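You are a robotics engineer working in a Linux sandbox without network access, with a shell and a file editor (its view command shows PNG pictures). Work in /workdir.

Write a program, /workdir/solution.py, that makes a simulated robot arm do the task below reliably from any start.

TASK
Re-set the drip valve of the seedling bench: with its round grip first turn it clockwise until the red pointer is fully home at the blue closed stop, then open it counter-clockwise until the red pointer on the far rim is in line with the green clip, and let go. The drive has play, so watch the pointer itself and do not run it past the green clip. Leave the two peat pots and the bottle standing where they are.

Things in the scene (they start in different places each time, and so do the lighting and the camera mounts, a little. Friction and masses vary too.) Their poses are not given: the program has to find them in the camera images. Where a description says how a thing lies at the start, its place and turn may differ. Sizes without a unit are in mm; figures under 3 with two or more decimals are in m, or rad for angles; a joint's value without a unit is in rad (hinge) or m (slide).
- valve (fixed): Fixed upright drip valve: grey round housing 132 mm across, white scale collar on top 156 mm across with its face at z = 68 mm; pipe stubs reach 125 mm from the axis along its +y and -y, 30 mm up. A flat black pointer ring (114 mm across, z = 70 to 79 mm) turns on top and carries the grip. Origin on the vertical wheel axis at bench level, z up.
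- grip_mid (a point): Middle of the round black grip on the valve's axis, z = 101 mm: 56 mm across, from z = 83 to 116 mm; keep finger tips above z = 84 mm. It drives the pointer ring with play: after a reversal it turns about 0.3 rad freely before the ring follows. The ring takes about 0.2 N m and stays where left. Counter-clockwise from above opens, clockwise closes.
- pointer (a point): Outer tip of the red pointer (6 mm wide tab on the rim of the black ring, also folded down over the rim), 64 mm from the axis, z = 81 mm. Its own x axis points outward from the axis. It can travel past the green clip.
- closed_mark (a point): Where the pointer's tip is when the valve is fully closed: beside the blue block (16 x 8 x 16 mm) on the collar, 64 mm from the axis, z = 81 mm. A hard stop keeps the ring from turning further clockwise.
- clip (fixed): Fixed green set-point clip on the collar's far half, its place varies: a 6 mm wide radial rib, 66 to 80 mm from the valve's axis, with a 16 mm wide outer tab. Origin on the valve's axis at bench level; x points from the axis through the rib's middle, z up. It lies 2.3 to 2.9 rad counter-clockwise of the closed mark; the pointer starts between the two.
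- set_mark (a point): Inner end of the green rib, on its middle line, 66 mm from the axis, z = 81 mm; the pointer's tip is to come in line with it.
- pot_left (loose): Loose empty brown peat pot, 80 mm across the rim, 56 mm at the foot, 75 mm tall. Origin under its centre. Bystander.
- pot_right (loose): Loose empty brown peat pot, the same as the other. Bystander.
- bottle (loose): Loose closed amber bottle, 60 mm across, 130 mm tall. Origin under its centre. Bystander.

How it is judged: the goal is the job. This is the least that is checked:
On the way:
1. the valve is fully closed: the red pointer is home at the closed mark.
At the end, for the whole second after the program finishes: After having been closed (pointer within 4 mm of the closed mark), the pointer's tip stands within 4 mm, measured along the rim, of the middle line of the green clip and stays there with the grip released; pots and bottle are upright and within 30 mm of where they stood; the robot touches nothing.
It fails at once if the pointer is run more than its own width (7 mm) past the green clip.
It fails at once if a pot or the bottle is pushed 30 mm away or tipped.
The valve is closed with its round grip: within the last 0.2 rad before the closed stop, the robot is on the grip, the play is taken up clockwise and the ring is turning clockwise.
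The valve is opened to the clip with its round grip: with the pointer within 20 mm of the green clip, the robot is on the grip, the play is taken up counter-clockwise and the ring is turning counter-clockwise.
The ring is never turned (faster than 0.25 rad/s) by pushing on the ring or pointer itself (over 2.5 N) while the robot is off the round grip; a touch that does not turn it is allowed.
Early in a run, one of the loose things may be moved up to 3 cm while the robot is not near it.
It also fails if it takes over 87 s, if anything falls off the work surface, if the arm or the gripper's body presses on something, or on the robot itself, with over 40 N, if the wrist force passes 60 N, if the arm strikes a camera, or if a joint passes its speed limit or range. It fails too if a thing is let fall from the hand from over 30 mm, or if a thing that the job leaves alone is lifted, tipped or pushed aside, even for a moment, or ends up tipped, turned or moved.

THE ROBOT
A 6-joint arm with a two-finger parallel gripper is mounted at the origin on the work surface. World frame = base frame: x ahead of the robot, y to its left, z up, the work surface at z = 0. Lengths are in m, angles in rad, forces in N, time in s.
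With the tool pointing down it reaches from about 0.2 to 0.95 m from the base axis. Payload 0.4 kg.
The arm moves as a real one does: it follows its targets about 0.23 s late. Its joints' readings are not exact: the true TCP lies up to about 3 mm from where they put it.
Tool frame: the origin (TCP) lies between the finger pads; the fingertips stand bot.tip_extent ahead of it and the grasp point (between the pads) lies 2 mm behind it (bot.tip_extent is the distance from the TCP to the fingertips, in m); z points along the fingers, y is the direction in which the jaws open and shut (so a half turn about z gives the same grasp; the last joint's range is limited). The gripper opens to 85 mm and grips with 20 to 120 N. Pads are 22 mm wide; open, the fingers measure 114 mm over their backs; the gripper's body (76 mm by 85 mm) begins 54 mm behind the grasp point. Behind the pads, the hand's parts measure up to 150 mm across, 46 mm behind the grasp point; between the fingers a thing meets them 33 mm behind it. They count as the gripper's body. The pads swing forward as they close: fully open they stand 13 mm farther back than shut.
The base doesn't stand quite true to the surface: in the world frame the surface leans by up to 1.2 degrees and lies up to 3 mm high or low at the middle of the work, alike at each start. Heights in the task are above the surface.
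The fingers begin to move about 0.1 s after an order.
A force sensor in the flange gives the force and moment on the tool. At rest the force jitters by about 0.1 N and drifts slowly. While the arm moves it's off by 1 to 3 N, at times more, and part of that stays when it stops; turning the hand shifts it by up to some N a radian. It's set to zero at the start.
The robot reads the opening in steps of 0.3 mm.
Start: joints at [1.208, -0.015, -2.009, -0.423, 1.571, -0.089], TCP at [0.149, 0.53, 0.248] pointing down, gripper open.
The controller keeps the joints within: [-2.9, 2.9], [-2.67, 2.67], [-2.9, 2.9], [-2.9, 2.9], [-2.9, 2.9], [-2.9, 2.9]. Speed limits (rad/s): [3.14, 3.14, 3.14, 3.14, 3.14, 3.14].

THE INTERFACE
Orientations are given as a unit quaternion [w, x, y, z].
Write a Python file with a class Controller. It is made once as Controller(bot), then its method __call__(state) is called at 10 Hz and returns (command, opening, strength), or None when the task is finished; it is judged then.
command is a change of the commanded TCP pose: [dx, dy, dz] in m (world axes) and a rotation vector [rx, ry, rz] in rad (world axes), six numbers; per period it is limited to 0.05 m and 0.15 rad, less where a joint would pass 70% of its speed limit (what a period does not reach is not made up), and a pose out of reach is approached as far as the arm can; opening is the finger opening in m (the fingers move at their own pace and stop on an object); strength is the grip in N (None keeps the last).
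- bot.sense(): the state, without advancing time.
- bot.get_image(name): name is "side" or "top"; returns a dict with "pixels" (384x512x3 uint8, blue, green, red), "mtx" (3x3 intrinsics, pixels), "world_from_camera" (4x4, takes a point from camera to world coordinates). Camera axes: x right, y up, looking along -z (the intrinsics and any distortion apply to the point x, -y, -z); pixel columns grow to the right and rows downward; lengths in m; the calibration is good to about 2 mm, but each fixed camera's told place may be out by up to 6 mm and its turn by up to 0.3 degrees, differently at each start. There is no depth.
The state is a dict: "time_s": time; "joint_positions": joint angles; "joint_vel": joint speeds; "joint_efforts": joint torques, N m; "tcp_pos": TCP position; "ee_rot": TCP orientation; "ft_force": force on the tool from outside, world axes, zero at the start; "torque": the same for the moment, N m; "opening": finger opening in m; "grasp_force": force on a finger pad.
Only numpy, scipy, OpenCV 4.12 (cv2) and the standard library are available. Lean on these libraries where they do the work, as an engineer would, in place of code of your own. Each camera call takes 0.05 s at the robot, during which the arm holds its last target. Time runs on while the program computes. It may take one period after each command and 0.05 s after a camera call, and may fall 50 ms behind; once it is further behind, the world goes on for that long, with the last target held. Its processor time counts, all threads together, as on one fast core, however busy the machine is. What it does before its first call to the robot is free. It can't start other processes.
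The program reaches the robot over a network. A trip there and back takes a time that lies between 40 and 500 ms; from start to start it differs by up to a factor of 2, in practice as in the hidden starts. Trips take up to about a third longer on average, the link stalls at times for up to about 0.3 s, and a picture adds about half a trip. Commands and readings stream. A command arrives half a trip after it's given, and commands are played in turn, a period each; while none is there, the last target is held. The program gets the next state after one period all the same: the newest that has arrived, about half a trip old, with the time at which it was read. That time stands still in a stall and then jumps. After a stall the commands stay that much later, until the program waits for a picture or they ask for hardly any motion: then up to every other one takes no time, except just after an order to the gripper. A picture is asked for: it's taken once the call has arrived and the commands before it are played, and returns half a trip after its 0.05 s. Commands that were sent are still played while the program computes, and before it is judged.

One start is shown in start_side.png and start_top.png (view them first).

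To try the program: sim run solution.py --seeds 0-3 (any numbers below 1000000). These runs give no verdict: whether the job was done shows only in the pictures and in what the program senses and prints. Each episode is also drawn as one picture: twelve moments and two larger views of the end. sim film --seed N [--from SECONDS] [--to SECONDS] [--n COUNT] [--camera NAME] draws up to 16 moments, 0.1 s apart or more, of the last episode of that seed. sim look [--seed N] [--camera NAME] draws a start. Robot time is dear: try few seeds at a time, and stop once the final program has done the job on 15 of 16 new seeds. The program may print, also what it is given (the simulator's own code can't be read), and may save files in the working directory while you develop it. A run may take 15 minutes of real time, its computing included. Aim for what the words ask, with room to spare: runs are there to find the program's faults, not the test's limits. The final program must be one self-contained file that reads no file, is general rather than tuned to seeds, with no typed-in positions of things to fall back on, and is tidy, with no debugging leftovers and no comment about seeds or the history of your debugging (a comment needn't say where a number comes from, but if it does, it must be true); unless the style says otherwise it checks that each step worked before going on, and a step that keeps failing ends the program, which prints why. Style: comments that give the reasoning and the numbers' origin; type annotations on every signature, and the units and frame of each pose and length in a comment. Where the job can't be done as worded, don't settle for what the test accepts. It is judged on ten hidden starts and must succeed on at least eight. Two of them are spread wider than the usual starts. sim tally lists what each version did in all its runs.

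View /workdir/start_side.png

View /workdir/start_top.png

```bash
cd /workdir; ls -la; sim --help; sim run --help; sim look --help; sim film --help; python3 -V; nproc
```

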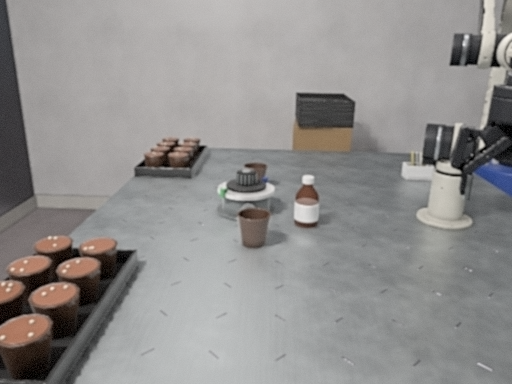

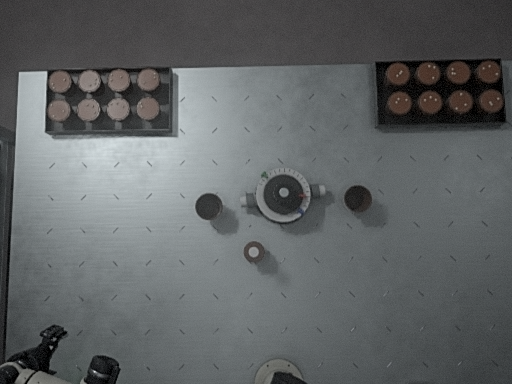

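```text
total 532
drwxr-xr-x  3 agent agent   4096 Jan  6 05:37 .
drwxr-xr-x 23 root  root    4096 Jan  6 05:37 ..
drwxr-xr-x  2 agent agent   4096 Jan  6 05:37 pics
-rw-r--r--  1 agent agent 254789 Jan  1  1970 start_side.png
-rw-r--r--  1 agent agent 270382 Jan  1  1970 start_top.png
usage: sim [-h] {run,look,film,tally} ...

positional arguments:
  {run,look,film,tally}

options:
  -h, --help            show this help message and exit
usage: sim run [-h] [--seeds SEEDS] [--film] program

positional arguments:
  program

options:
  -h, --help     show this help message and exit
  --seeds SEEDS
  --film
usage: sim look [-h] [--seed SEED] [--camera CAMERA]

options:
  -h, --help       show this help message and exit
  --seed SEED
  --camera CAMERA
usage: sim film [-h] [--seed SEED] [--from START] [--to STOP] [--n N]
                [--camera CAMERA]

options:
  -h, --help       show this help message and exit
  --seed SEED
  --from START
  --to STOP
  --n N
  --camera CAMERA
Python 3.13.15
4
```

```bash
cd /workdir; cat > probe.py <<'E'
import numpy as np, pickle, time
class Controller:
    def __init__(s,bot):
        s.bot=bot; print(bot.tip_extent, [a for a in dir(bot) if a[0]!='_'])
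    def __call__(s,st):
        print(st)
        d={}
        for n in ('top','side'):
            d[n]=[s.bot.get_image(n) for _ in range(3)]
            print(n,d[n][0]['mtx'],d[n][0]['world_from_camera'],d[n][0].keys(), s.bot.sense()['time_s'])
        pickle.dump(d,open('probe_%d.pkl'%int(time.time()*1000),'wb'))
        return None
E
sim run probe.py --seeds 0-3; ls . pics
python3 -c "
import cv2
a=cv2.imread('start_top.png')[150:240,230:340];b=cv2.imread('start_side.png')[145:235,195:305]
cv2.imwrite('z.png',cv2.hconcat([cv2.resize(x,None,fx=7,fy=7,interpolation=cv2.INTER_CUBIC) for x in (a,b)]))"
```

View /workdir/z.png

```text
seed 0: ran (3.48 s)
  peaks (forces smoothed over 0.04 s; joint_speed as a share of its limit): {'wrist_N': 0.01, 'joint_speed': 0.0}
  printed:
    0.017 ['Unreachable', 'get_image', 'sense', 'tip_extent']
    {'time_s': 0.0, 'joint_positions': array([ 1.20781293, -0.01507798, -2.00876856, -0.41886667,  1.57051821,
           -0.08923346]), 'joint_vel': array([ 0.00049056, -0.00072955, -0.00079322, -0.00096111, -0.00084523,
           -0.00010416]), 'joint_efforts': array([ 1.59503265e-02, -1.65898094e+01,  1.63437536e+01, -2.87194638e+00,
           -3.12511344e-03,  6.52328675e-03]), 'tcp_pos': array([0.1484783 , 0.52874568, 0.24760801]), 'ee_rot': array([ 0.00118636,  0.79697488,  0.60400908, -0.00163317]), 'ft_force': array([0., 0., 0.]), 'torque': array([-6.64674756e-05, -9.35218616e-04,  5.65723467e-04]), 'grasp_force': 0.0, 'opening': 0.085475}
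    top [[433.84937528   0.         252.56317204]
     [  0.         433.84937528 198.79444782]
     [  0.           0.           1.        ]] [[-0.00731018  0.99486696 -0.10092718  0.39739884]
     [-0.99977606 -0.00526696  0.02049612  0.06029545]
     [ 0.01985933  0.1010544   0.99468267  1.27540287]
     [ 0.          0.          0.          1.        ]] dict_keys(['pixels', 'mtx', 'world_from_camera']) 0.9833
    side [[436.30094597   0.         254.96733412]
     [  0.         436.30094597 186.72135865]
     [  0.           0.           1.        ]] [[-0.99905787  0.03226884 -0.02901877  0.48718387]
     [-0.03708735 -0.28759949  0.95703242  1.13675654]
     [ 0.02253654  0.95720701  0.2885253   0.41735855]
     [ 0.          0.          0.          1.        ]] dict_keys(['pixels', 'mtx', 'world_from_camera']) 2.075
seed 1: ran (3.08 s)
  peaks (forces smoothed over 0.04 s; joint_speed as a share of its limit): {'wrist_N': 0.01, 'joint_speed': 0.0}
  printed:
    0.017 ['Unreachable', 'get_image', 'sense', 'tip_extent']
    {'time_s': 0.0, 'joint_positions': array([ 1.20782851, -0.0150637 , -2.00879029, -0.41888218,  1.57052261,
           -0.08919225]), 'joint_vel': array([-0.00022266, -0.00022678, -0.0006411 , -0.00057478,  0.00113944,
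            0.00079576]), 'joint_efforts': array([ 1.94868397e-02, -1.66111947e+01,  1.63518251e+01, -2.86952448e+00,
            1.48961707e-02,  1.51867768e-02]), 'tcp_pos': array([0.14846765, 0.52874408, 0.24759074]), 'ee_rot': array([ 0.00118998,  0.7969826 ,  0.60399885, -0.00164299]), 'ft_force': array([0., 0., 0.]), 'torque': array([0.01083972, 0.00722606, 0.00408452]), 'grasp_force': 0.0, 'opening': 0.085475}
    top [[433.84937528   0.         252.56317204]
     [  0.         433.84937528 198.79444782]
     [  0.           0.           1.        ]] [[-0.02005712  0.99374206 -0.1098837   0.37995466]
     [-0.99968851 -0.01830074  0.01696933  0.0712459 ]
     [ 0.01485218  0.11018982  0.99379959  1.29631999]
     [ 0.          0.          0.          1.        ]] dict_keys(['pixels', 'mtx', 'world_from_camera']) 0.8167
    side [[436.30094597   0.         254.96733412]
     [  0.         436.30094597 186.72135865]
     [  0.           0.           1.        ]] [[-0.99962763 -0.01127191 -0.02485035  0.48679267]
     [-0.0203684  -0.29779227  0.95441338  1.15134273]
     [-0.01815831  0.95456415  0.29745179  0.43151779]
     [ 0.          0.          0.          1.        ]] dict_keys(['pixels', 'mtx', 'world_from_camera']) 1.7
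seed 2: ran (3.34 s)
  peaks (forces smoothed over 0.04 s; joint_speed as a share of its limit): {'wrist_N': 0.01, 'joint_speed': 0.0}
  printed:
    0.017 ['Unreachable', 'get_image', 'sense', 'tip_extent']
    {'time_s': 0.0, 'joint_positions': array([ 1.20784948, -0.01506316, -2.00878027, -0.41886812,  1.57050565,
           -0.08917975]), 'joint_vel': array([-0.00035128, -0.00087072,  0.00089549, -0.00015974,  0.00063969,
           -0.00086254]), 'joint_efforts': array([ 1.60089125e-02, -1.66255701e+01,  1.63431163e+01, -2.87227150e+00,
           -1.64532425e-03, -1.17474629e-02]), 'tcp_pos': array([0.14846002, 0.52874692, 0.24759367]), 'ee_rot': array([ 0.0011984 ,  0.79698003,  0.60400224, -0.00164041]), 'ft_force': array([0., 0., 0.]), 'torque': array([-0.0001664 ,  0.00157477,  0.00118753]), 'grasp_force': 0.0, 'opening': 0.085475}
    top [[433.84937528   0.         252.56317204]
     [  0.         433.84937528 198.79444782]
     [  0.           0.           1.        ]] [[ 0.01465069  0.99428396 -0.10575803  0.3913992 ]
     [-0.99895907  0.01912451  0.04141293  0.08829375]
     [ 0.04319878  0.10504121  0.99352917  1.30128957]
     [ 0.          0.          0.          1.        ]] dict_keys(['pixels', 'mtx', 'world_from_camera']) 0.9333
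    side [[436.30094597   0.         254.96733412]
     [  0.         436.30094597 186.72135865]
     [  0.           0.           1.        ]] [[-0.99888145  0.02187537 -0.04192033  0.48313013]
     [-0.04664675 -0.31073608  0.94935092  1.15566514]
     [ 0.00774125  0.95024447  0.31140892  0.45321102]
     [ 0.          0.          0.          1.        ]] dict_keys(['pixels', 'mtx', 'world_from_camera']) 1.9417
seed 3: ran (3.09 s)
  peaks (forces smoothed over 0.04 s; joint_speed as a share of its limit): {'wrist_N': 0.01, 'joint_speed': 0.0}
  printed:
    0.017 ['Unreachable', 'get_image', 'sense', 'tip_extent']
    {'time_s': 0.0, 'joint_positions': array([ 1.20783437, -0.01506597, -2.00879583, -0.41886989,  1.57054358,
           -0.08920046]), 'joint_vel': array([-5.21127562e-04,  1.06729093e-04,  3.52495962e-04,  4.55706760e-05,
           -1.89002858e-04, -6.20337960e-04]), 'joint_efforts': array([ 2.35941077e-03, -1.66497222e+01,  1.63394422e+01, -2.85397519e+00,
            6.05038632e-03, -2.33874703e-03]), 'tcp_pos': array([0.14845907, 0.52874215, 0.24758688]), 'ee_rot': array([ 0.00118522,  0.79697836,  0.60400443, -0.00165515]), 'ft_force': array([0., 0., 0.]), 'torque': array([-0.00853351,  0.00133658,  0.00650531]), 'grasp_force': 0.0, 'opening': 0.085475}
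    top [[433.84937528   0.         252.56317204]
     [  0.         433.84937528 198.79444782]
     [  0.           0.           1.        ]] [[ 0.02336797  0.99678611 -0.07662498  0.40443199]
     [-0.99967466  0.0240818   0.0084051   0.07151426]
     [ 0.01022335  0.07640364  0.99702456  1.3024638 ]
     [ 0.          0.          0.          1.        ]] dict_keys(['pixels', 'mtx', 'world_from_camera']) 0.8167
    side [[436.30094597   0.         254.96733412]
     [  0.         436.30094597 186.72135865]
     [  0.           0.           1.        ]] [[-0.99929624  0.0211424  -0.03098416  0.46673181]
     [-0.03547719 -0.26446855  0.96374154  1.16062009]
     [ 0.01218147  0.96416253  0.2650325   0.41768478]
     [ 0.          0.          0.          1.        ]] dict_keys(['pixels', 'mtx', 'world_from_camera']) 1.7083
4 run
.:
pics
probe.py
probe_1799213902797.pkl
probe_1799213902817.pkl
probe_1799213902855.pkl
probe_1799213902860.pkl
start_side.png
start_top.png

pics:
```

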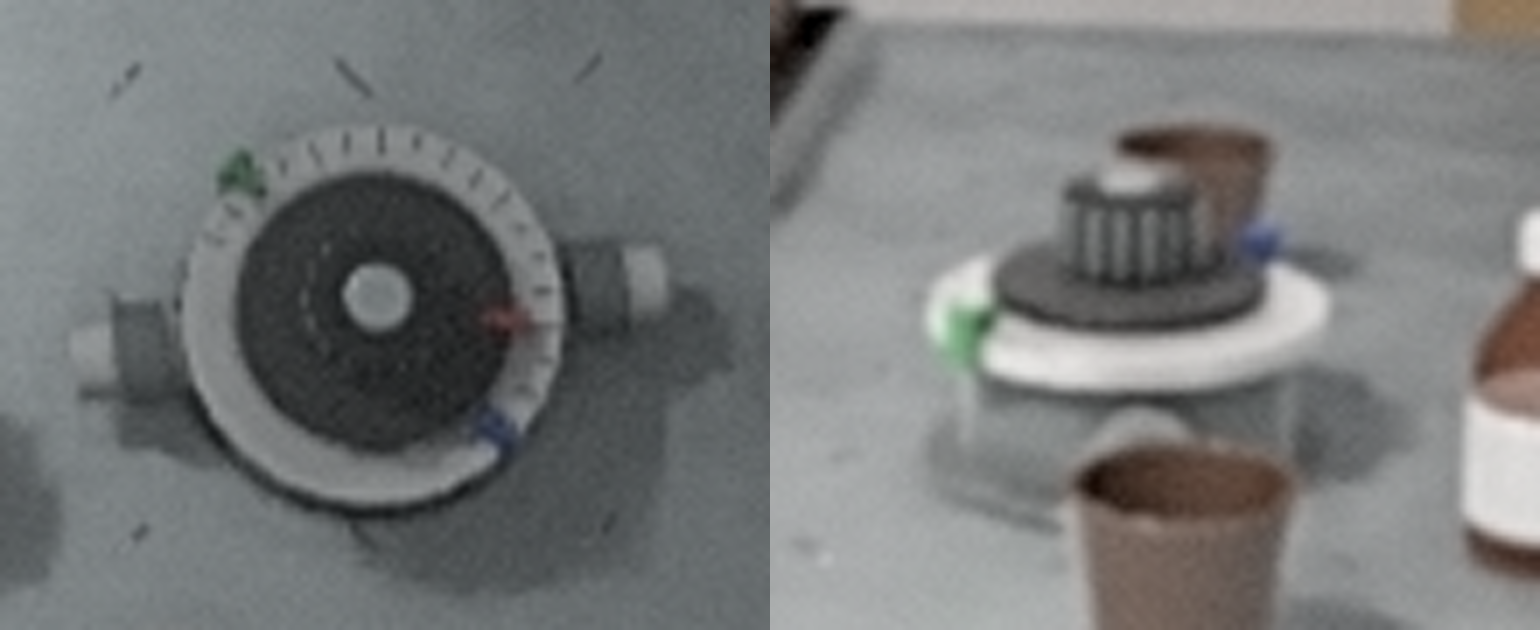

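```bash
cd /workdir; mkdir -p dev; mv probe_*.pkl dev/; for s in 4 5 6 7 8 9 10 11; do sim look --seed $s; done; ls pics; sim tally
```

```text
picture: /workdir/pics/look_1.png
picture: /workdir/pics/look_2.png
picture: /workdir/pics/look_3.png
picture: /workdir/pics/look_4.png
picture: /workdir/pics/look_5.png
picture: /workdir/pics/look_6.png
picture: /workdir/pics/look_7.png
picture: /workdir/pics/look_8.png
look_1.png
look_2.png
look_3.png
look_4.png
look_5.png
look_6.png
look_7.png
look_8.png
version 1, probe.py: 4 runs, on seeds 0-3; peak wrist force 0 N, highest fall 0 mm, largest shift of a thing to be left alone 0 mm
The program as it stands hasn't run.
```

```bash
cd /workdir; python3 -c "
import cv2
L=[cv2.imread('pics/look_%d.png'%i) for i in range(1,9)];print(L[0].shape)
cv2.imwrite('z.png',cv2.vconcat([cv2.hconcat(L[i:i+2]) for i in range(0,8,2)]))"
```

View /workdir/z.png

```text
(384, 512, 3)
```

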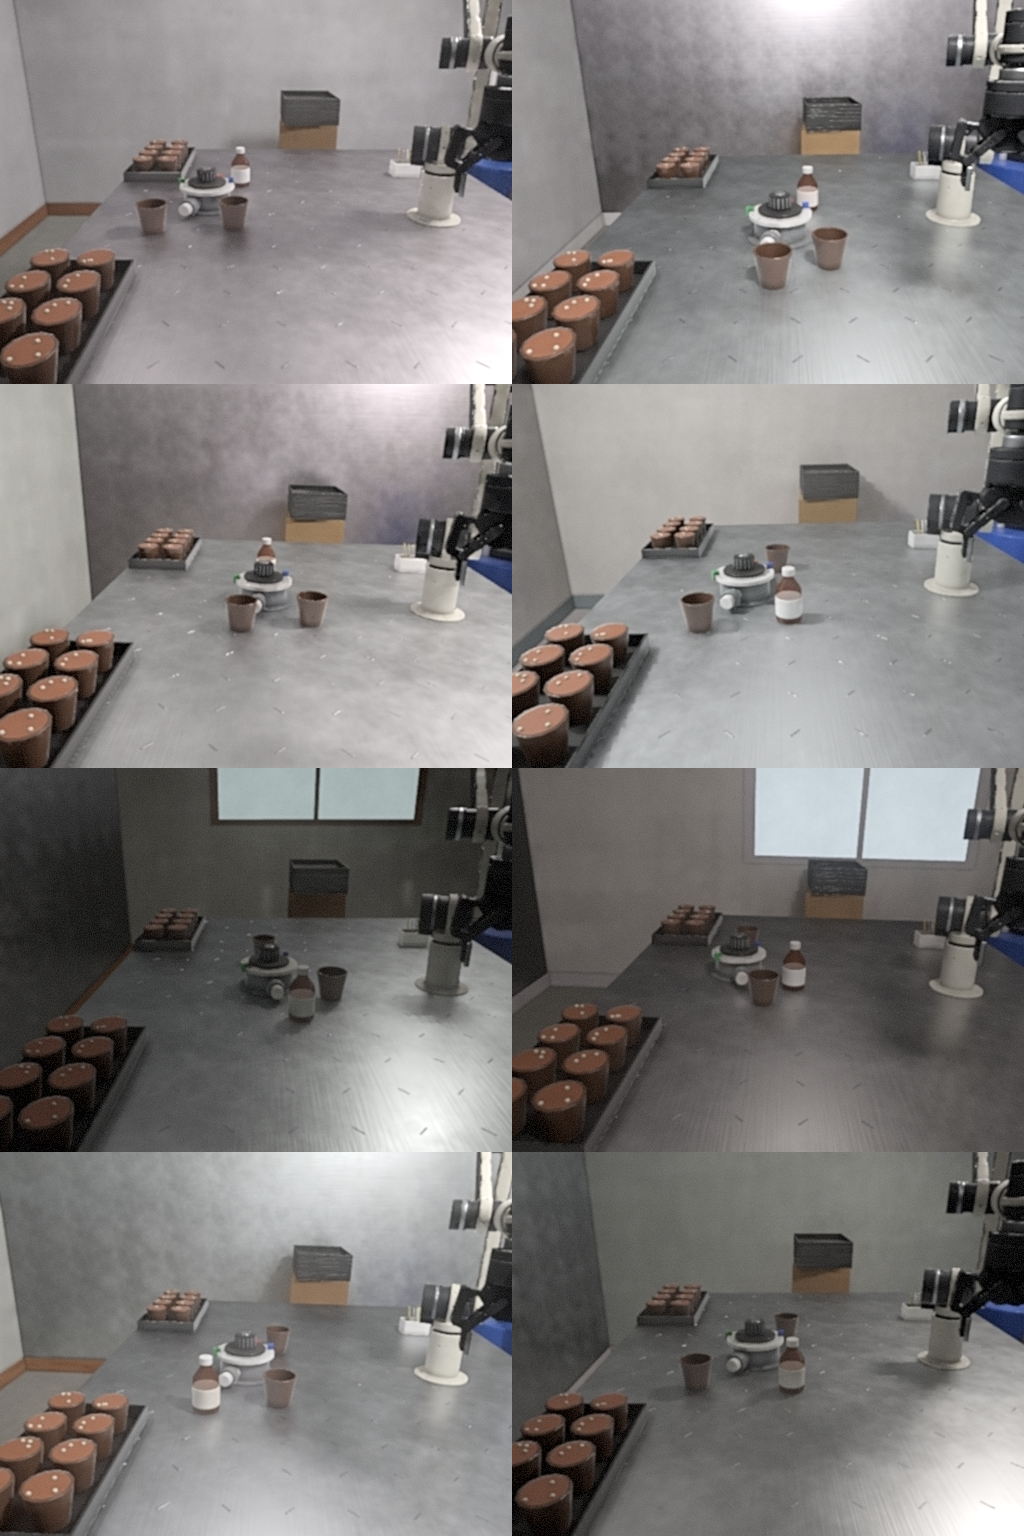

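```bash
cd /workdir; for s in 4 5 6 7 8 9 10 11 12 13 14 15; do sim look --seed $s --camera top; done >/dev/null; python3 -c "
import cv2
L=[cv2.imread('pics/look_%d.png'%i) for i in range(9,21)];print(L[0].shape)
cv2.imwrite('z.png',cv2.vconcat([cv2.hconcat(L[i:i+3]) for i in range(0,12,3)]))"
```

View /workdir/z.png

```text
(384, 512, 3)
```

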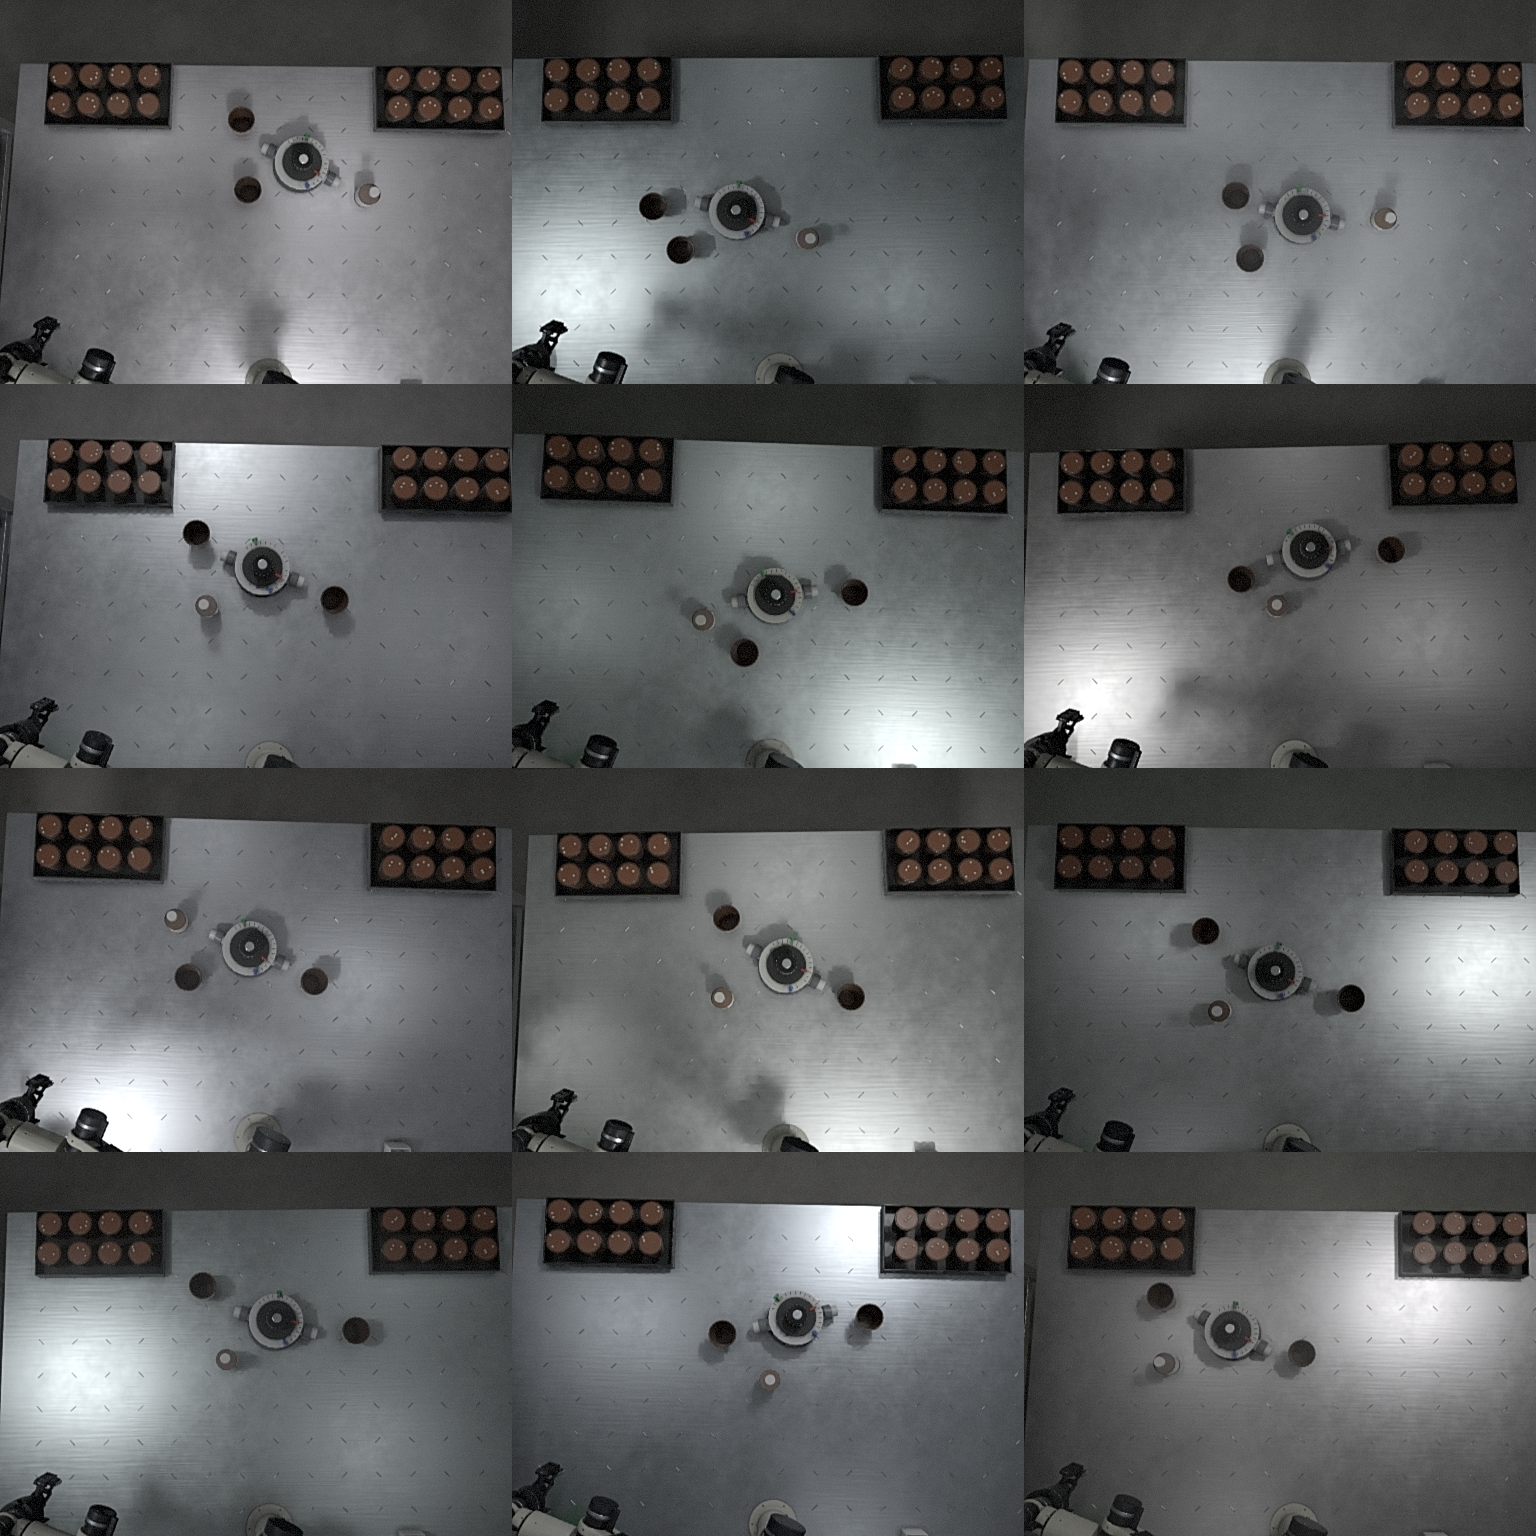

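```bash
cd /workdir; for s in $(seq 16 39); do sim look --seed $s --camera top; done >/dev/null
cat > dev/vis.py <<'E'
import cv2, numpy as np
from scipy.optimize import least_squares
from numpy.typing import NDArray
Array = NDArray[np.float64]
RING_RADIUS=0.057; COLLAR_RADIUS=0.078; RING_Z=0.075; MARK_Z=0.080
def wrap(a): return (a+np.pi)%(2*np.pi)-np.pi
class View:
    def __init__(self, shots):
        self.pixels=np.mean([s["pixels"] for s in shots],axis=0,dtype=np.float32)
        self.mtx=shots[0]["mtx"]; self.cfw=np.linalg.inv(shots[0]["world_from_camera"])
    def sample(self,x,y,z):
        p=np.stack(np.broadcast_arrays(x,y,z),-1)@self.cfw[:3,:3].T+self.cfw[:3,3]
        uv=(p*[1,-1,-1])@self.mtx.T
        uv=(uv[...,:2]/uv[...,2:]).astype(np.float32)
        return cv2.remap(self.pixels,uv,None,cv2.INTER_CUBIC,borderMode=cv2.BORDER_REPLICATE)
    def polar(self,c,radii,angles,z):
        return self.sample(c[0]+np.outer(radii,np.cos(angles)),c[1]+np.outer(radii,np.sin(angles)),z)
def find_axis(view):
    step=0.003
    xs=np.arange(0.15,0.98,step); ys=np.arange(-0.6,0.6,step)
    g=np.log(view.sample(xs[None,:],ys[:,None],RING_Z).mean(2).clip(0)+10)
    n=round(COLLAR_RADIUS/step); k=np.arange(-n,n+1)*step; r=np.hypot(*np.meshgrid(k,k))
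    t=(r>RING_RADIUS).astype(np.float32); m=((r>0.028)&(r<COLLAR_RADIUS-step)).astype(np.float32)
    sc=np.nan_to_num(cv2.matchTemplate(g,t,cv2.TM_CCOEFF_NORMED,mask=m),nan=0,posinf=0,neginf=0)
    _,best,_,(i,j)=cv2.minMaxLoc(sc)
    s2=sc.copy(); cv2.circle(s2,(i,j),10,0,-1)
    c=np.array([xs[i+n],ys[j+n]])
    radii=RING_RADIUS+np.arange(-0.008,0.008,0.00025); ang=np.linspace(-np.pi,np.pi,120,endpoint=False)
    for _ in range(2):
        g=view.polar(c,radii,ang,RING_Z).mean(2)
        d=np.gradient(cv2.GaussianBlur(g,(0,0),sigmaX=0.5,sigmaY=4),axis=0)
        e=radii[d.argmax(0)]
        p=c+e[:,None]*np.c_[np.cos(ang),np.sin(ang)]
        f=least_squares(lambda q:np.linalg.norm(p-q[:2],axis=1)-q[2],[*c,RING_RADIUS],loss='cauchy',f_scale=0.0005)
        c=f.x[:2]
    return c,f.x[2],best,s2.max(),np.median(abs(f.fun))
def find_mark(view,c,ch,r0,r1):
    ang=np.linspace(-np.pi,np.pi,720,endpoint=False)
    p=view.polar(c,np.arange(r0,r1,0.001),ang,MARK_Z).mean(0)
    prof=p[:,ch]-np.delete(p,ch,1).mean(1)
    prof-=np.median(prof)
    from scipy.ndimage import gaussian_filter1d
    sm=gaussian_filter1d(prof,4,mode='wrap'); i=sm.argmax()
    off=wrap(ang-ang[i]); w=np.clip(sm-0.3*sm[i],0,None)*(abs(off)<0.25)
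    return wrap(ang[i]+off@w/w.sum()),sm[i],sm[abs(off)>0.3].max()
E
cat > dev/t.py <<'E'
import sys,glob,pickle; sys.path.insert(0,'dev')
from vis import *
D=[pickle.load(open(f,'rb'))['top'] for f in sorted(glob.glob('dev/probe_*'))]
S=[[s] for d in D for s in d]+[[dict(D[0][0],pixels=cv2.imread('pics/look_%d.png'%i))] for i in range(9,45)]
T=[]
for n,s in enumerate(S):
    v=View(s); c,r,b,b2,res=find_axis(v)
    R=find_mark(v,c,2,0.047,0.062);G=find_mark(v,c,1,0.067,0.084);B=find_mark(v,c,0,0.062,0.076)
    print(n,np.round(c,4),'r%.4f %.2f %.2f %.4f'%(r,b,b2,res),*['| %.3f %.0f %.0f'%x for x in (R,G,B)],'%.2f %.2f'%(R[0]-B[0],G[0]-B[0]))
    k=np.arange(-.1,.1,.001); im=(v.sample(c[0]+k[None],c[1]-k[:,None],MARK_Z)*1.5).clip(0,255).astype('u1')
    for a in (R,G,B): cv2.line(im,(int(100+88*np.cos(a[0])),int(100-88*np.sin(a[0]))),(int(100+99*np.cos(a[0])),int(100-99*np.sin(a[0]))),(0,255,255))
    T.append(im)
cv2.imwrite('z.png',cv2.vconcat([cv2.hconcat(T[i:i+8]) for i in range(0,48,8)]))
E
python3 dev/t.py
```

View /workdir/z.png

```text
0 [ 0.4617 -0.1115] r0.0570 0.90 0.48 0.0003 | -1.484 24 1 | 0.244 17 1 | -2.515 22 1 1.03 2.76
1 [ 0.4617 -0.1115] r0.0570 0.91 0.48 0.0003 | -1.483 24 1 | 0.244 17 1 | -2.514 22 1 1.03 2.76
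2 [ 0.4617 -0.1116] r0.0570 0.91 0.48 0.0003 | -1.482 24 1 | 0.243 17 1 | -2.514 22 1 1.03 2.76
3 [0.5438 0.2338] r0.0564 0.92 0.53 0.0003 | -1.478 34 1 | 0.691 16 1 | -2.208 30 1 0.73 2.90
4 [0.5438 0.2339] r0.0564 0.92 0.53 0.0003 | -1.478 34 1 | 0.690 16 1 | -2.207 29 1 0.73 2.90
5 [0.5438 0.2339] r0.0564 0.92 0.52 0.0003 | -1.478 35 1 | 0.690 16 1 | -2.207 30 1 0.73 2.90
6 [ 0.6105 -0.0179] r0.0568 0.91 0.49 0.0003 | -2.215 24 1 | 0.070 13 0 | -3.003 21 0 0.79 3.07
7 [ 0.6108 -0.018 ] r0.0568 0.91 0.49 0.0003 | -2.219 24 1 | 0.072 13 0 | -3.006 21 0 0.79 3.08
8 [ 0.6107 -0.0179] r0.0567 0.91 0.49 0.0003 | -2.217 24 1 | 0.070 13 0 | -3.004 20 0 0.79 3.07
9 [0.6284 0.0198] r0.0569 0.91 0.49 0.0003 | -2.085 18 1 | -0.242 13 0 | -2.940 19 1 0.86 2.70
10 [0.6283 0.0198] r0.0569 0.91 0.49 0.0001 | -2.081 18 1 | -0.238 13 0 | -2.940 19 1 0.86 2.70
11 [0.6283 0.0198] r0.0568 0.91 0.50 0.0002 | -2.086 18 1 | -0.238 13 1 | -2.939 19 0 0.85 2.70
12 [ 0.6101 -0.0765] r0.0565 0.90 0.47 0.0003 | -2.213 27 1 | -0.173 16 1 | -2.929 22 1 0.72 2.76
13 [0.4642 0.1404] r0.0571 0.90 0.52 0.0004 | -2.091 25 1 | -0.047 12 1 | -2.735 19 1 0.64 2.69
14 [ 0.456  -0.0128] r0.0575 0.94 0.55 0.0003 | -1.567 20 1 | 0.176 13 0 | -2.682 16 0 1.12 2.86
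15 [0.5465 0.0356] r0.0574 0.89 0.50 0.0004 | -2.069 30 1 | 0.293 15 0 | -2.818 23 1 0.75 3.11
16 [0.4659 0.032 ] r0.0571 0.90 0.51 0.0004 | -1.363 23 1 | 0.528 14 0 | -2.344 18 1 0.98 2.87
17 [ 0.5973 -0.0296] r0.0563 0.91 0.50 0.0003 | -1.512 15 1 | 0.885 13 0 | -2.299 19 1 0.79 3.18
18 [0.5542 0.0723] r0.0565 0.93 0.54 0.0003 | -2.200 21 1 | 0.238 13 0 | -2.890 20 1 0.69 3.13
19 [0.5073 0.0014] r0.0564 0.91 0.51 0.0004 | -1.858 26 1 | -0.226 16 0 | -2.953 29 1 1.09 2.73
20 [0.4861 0.0665] r0.0568 0.90 0.50 0.0002 | -2.068 17 1 | -0.123 11 0 | -2.838 18 1 0.77 2.72
21 [ 0.5897 -0.0032] r0.0570 0.92 0.58 0.0003 | -1.654 21 1 | -0.087 11 1 | -2.761 19 0 1.11 2.67
22 [ 0.599  -0.0251] r0.0574 0.89 0.51 0.0002 | -1.079 26 1 | 0.787 16 0 | -2.271 23 1 1.19 3.06
23 [0.5543 0.1928] r0.0569 0.91 0.58 0.0004 | -2.022 19 1 | -0.131 10 0 | -2.963 19 1 0.94 2.83
24 [ 0.5466 -0.0316] r0.0570 0.92 0.51 0.0005 | -1.814 30 1 | 0.464 13 1 | -2.662 24 0 0.85 3.13
25 [ 0.5942 -0.0926] r0.0577 0.93 0.53 0.0005 | -2.085 24 1 | 0.321 14 1 | -2.697 21 1 0.61 3.02
26 [ 0.6142 -0.0601] r0.0570 0.92 0.46 0.0003 | -1.963 22 1 | 0.043 18 0 | -2.940 28 1 0.98 2.98
27 [0.5058 0.2006] r0.0567 0.93 0.52 0.0003 | -1.774 19 1 | 0.005 11 0 | -2.932 15 0 1.16 2.94
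28 [ 0.5179 -0.0252] r0.0568 0.92 0.58 0.0003 | -1.887 25 1 | 0.668 17 1 | -2.541 23 1 0.65 3.21
29 [ 0.5429 -0.0582] r0.0575 0.89 0.57 0.0003 | -1.705 23 1 | -0.164 11 1 | -2.883 18 0 1.18 2.72
30 [0.5029 0.0156] r0.0579 0.89 0.51 0.0003 | -1.575 27 1 | 0.705 14 1 | -2.413 25 1 0.84 3.12
31 [0.5784 0.136 ] r0.0566 0.91 0.50 0.0003 | -1.918 19 1 | -0.141 12 1 | -2.907 21 1 0.99 2.77
32 [ 0.4818 -0.1319] r0.0572 0.90 0.55 0.0003 | -1.856 11 0 | 0.143 14 1 | -2.578 15 1 0.72 2.72
33 [ 0.5665 -0.0812] r0.0569 0.90 0.55 0.0003 | -1.850 21 1 | 0.449 9 1 | -2.632 18 1 0.78 3.08
34 [0.594  0.0516] r0.0565 0.93 0.53 0.0003 | -1.596 30 1 | 0.357 15 0 | -2.408 21 1 0.81 2.76
35 [ 0.5976 -0.133 ] r0.0569 0.88 0.49 0.0004 | -1.632 29 1 | 0.049 13 1 | -2.725 28 1 1.09 2.77
36 [0.4872 0.1222] r0.0565 0.89 0.48 0.0004 | -1.980 26 1 | 0.206 11 1 | -2.968 20 1 0.99 3.17
37 [ 0.4905 -0.055 ] r0.0577 0.89 0.49 0.0003 | -2.106 24 1 | 0.142 13 1 | -2.748 21 1 0.64 2.89
38 [ 0.4364 -0.0434] r0.0578 0.91 0.53 0.0003 | -1.535 27 1 | 0.271 10 0 | -2.448 21 0 0.91 2.72
39 [ 0.595  -0.0467] r0.0562 0.91 0.50 0.0003 | -1.989 30 1 | 0.163 16 1 | -2.599 27 1 0.61 2.76
40 [ 0.6366 -0.0365] r0.0579 0.90 0.53 0.0002 | -2.057 26 1 | 0.357 15 1 | -2.694 22 0 0.64 3.05
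41 [0.4986 0.1295] r0.0579 0.92 0.56 0.0002 | -1.931 26 1 | 0.166 17 1 | -2.795 20 1 0.86 2.96
42 [0.5242 0.1377] r0.0566 0.91 0.53 0.0004 | -1.599 19 0 | 0.697 10 1 | -2.443 17 1 0.84 3.14
43 [ 0.4958 -0.0391] r0.0584 0.89 0.56 0.0004 | -1.219 22 1 | 1.010 10 0 | -2.167 24 1 0.95 3.18
44 [0.4984 0.0269] r0.0575 0.89 0.56 0.0003 | -1.588 21 1 | 0.485 10 1 | -2.647 19 1 1.06 3.13
45 [0.5173 0.1594] r0.0573 0.90 0.49 0.0003 | -1.723 31 1 | 0.325 14 0 | -2.370 23 1 0.65 2.70
46 [ 0.5871 -0.1315] r0.0576 0.86 0.52 0.0003 | -1.710 18 1 | 0.474 10 1 | -2.455 22 1 0.75 2.93
47 [0.4776 0.0158] r0.0566 0.90 0.51 0.0004 | -1.623 22 1 | 0.069 10 1 | -2.712 19 1 1.09 2.78
```

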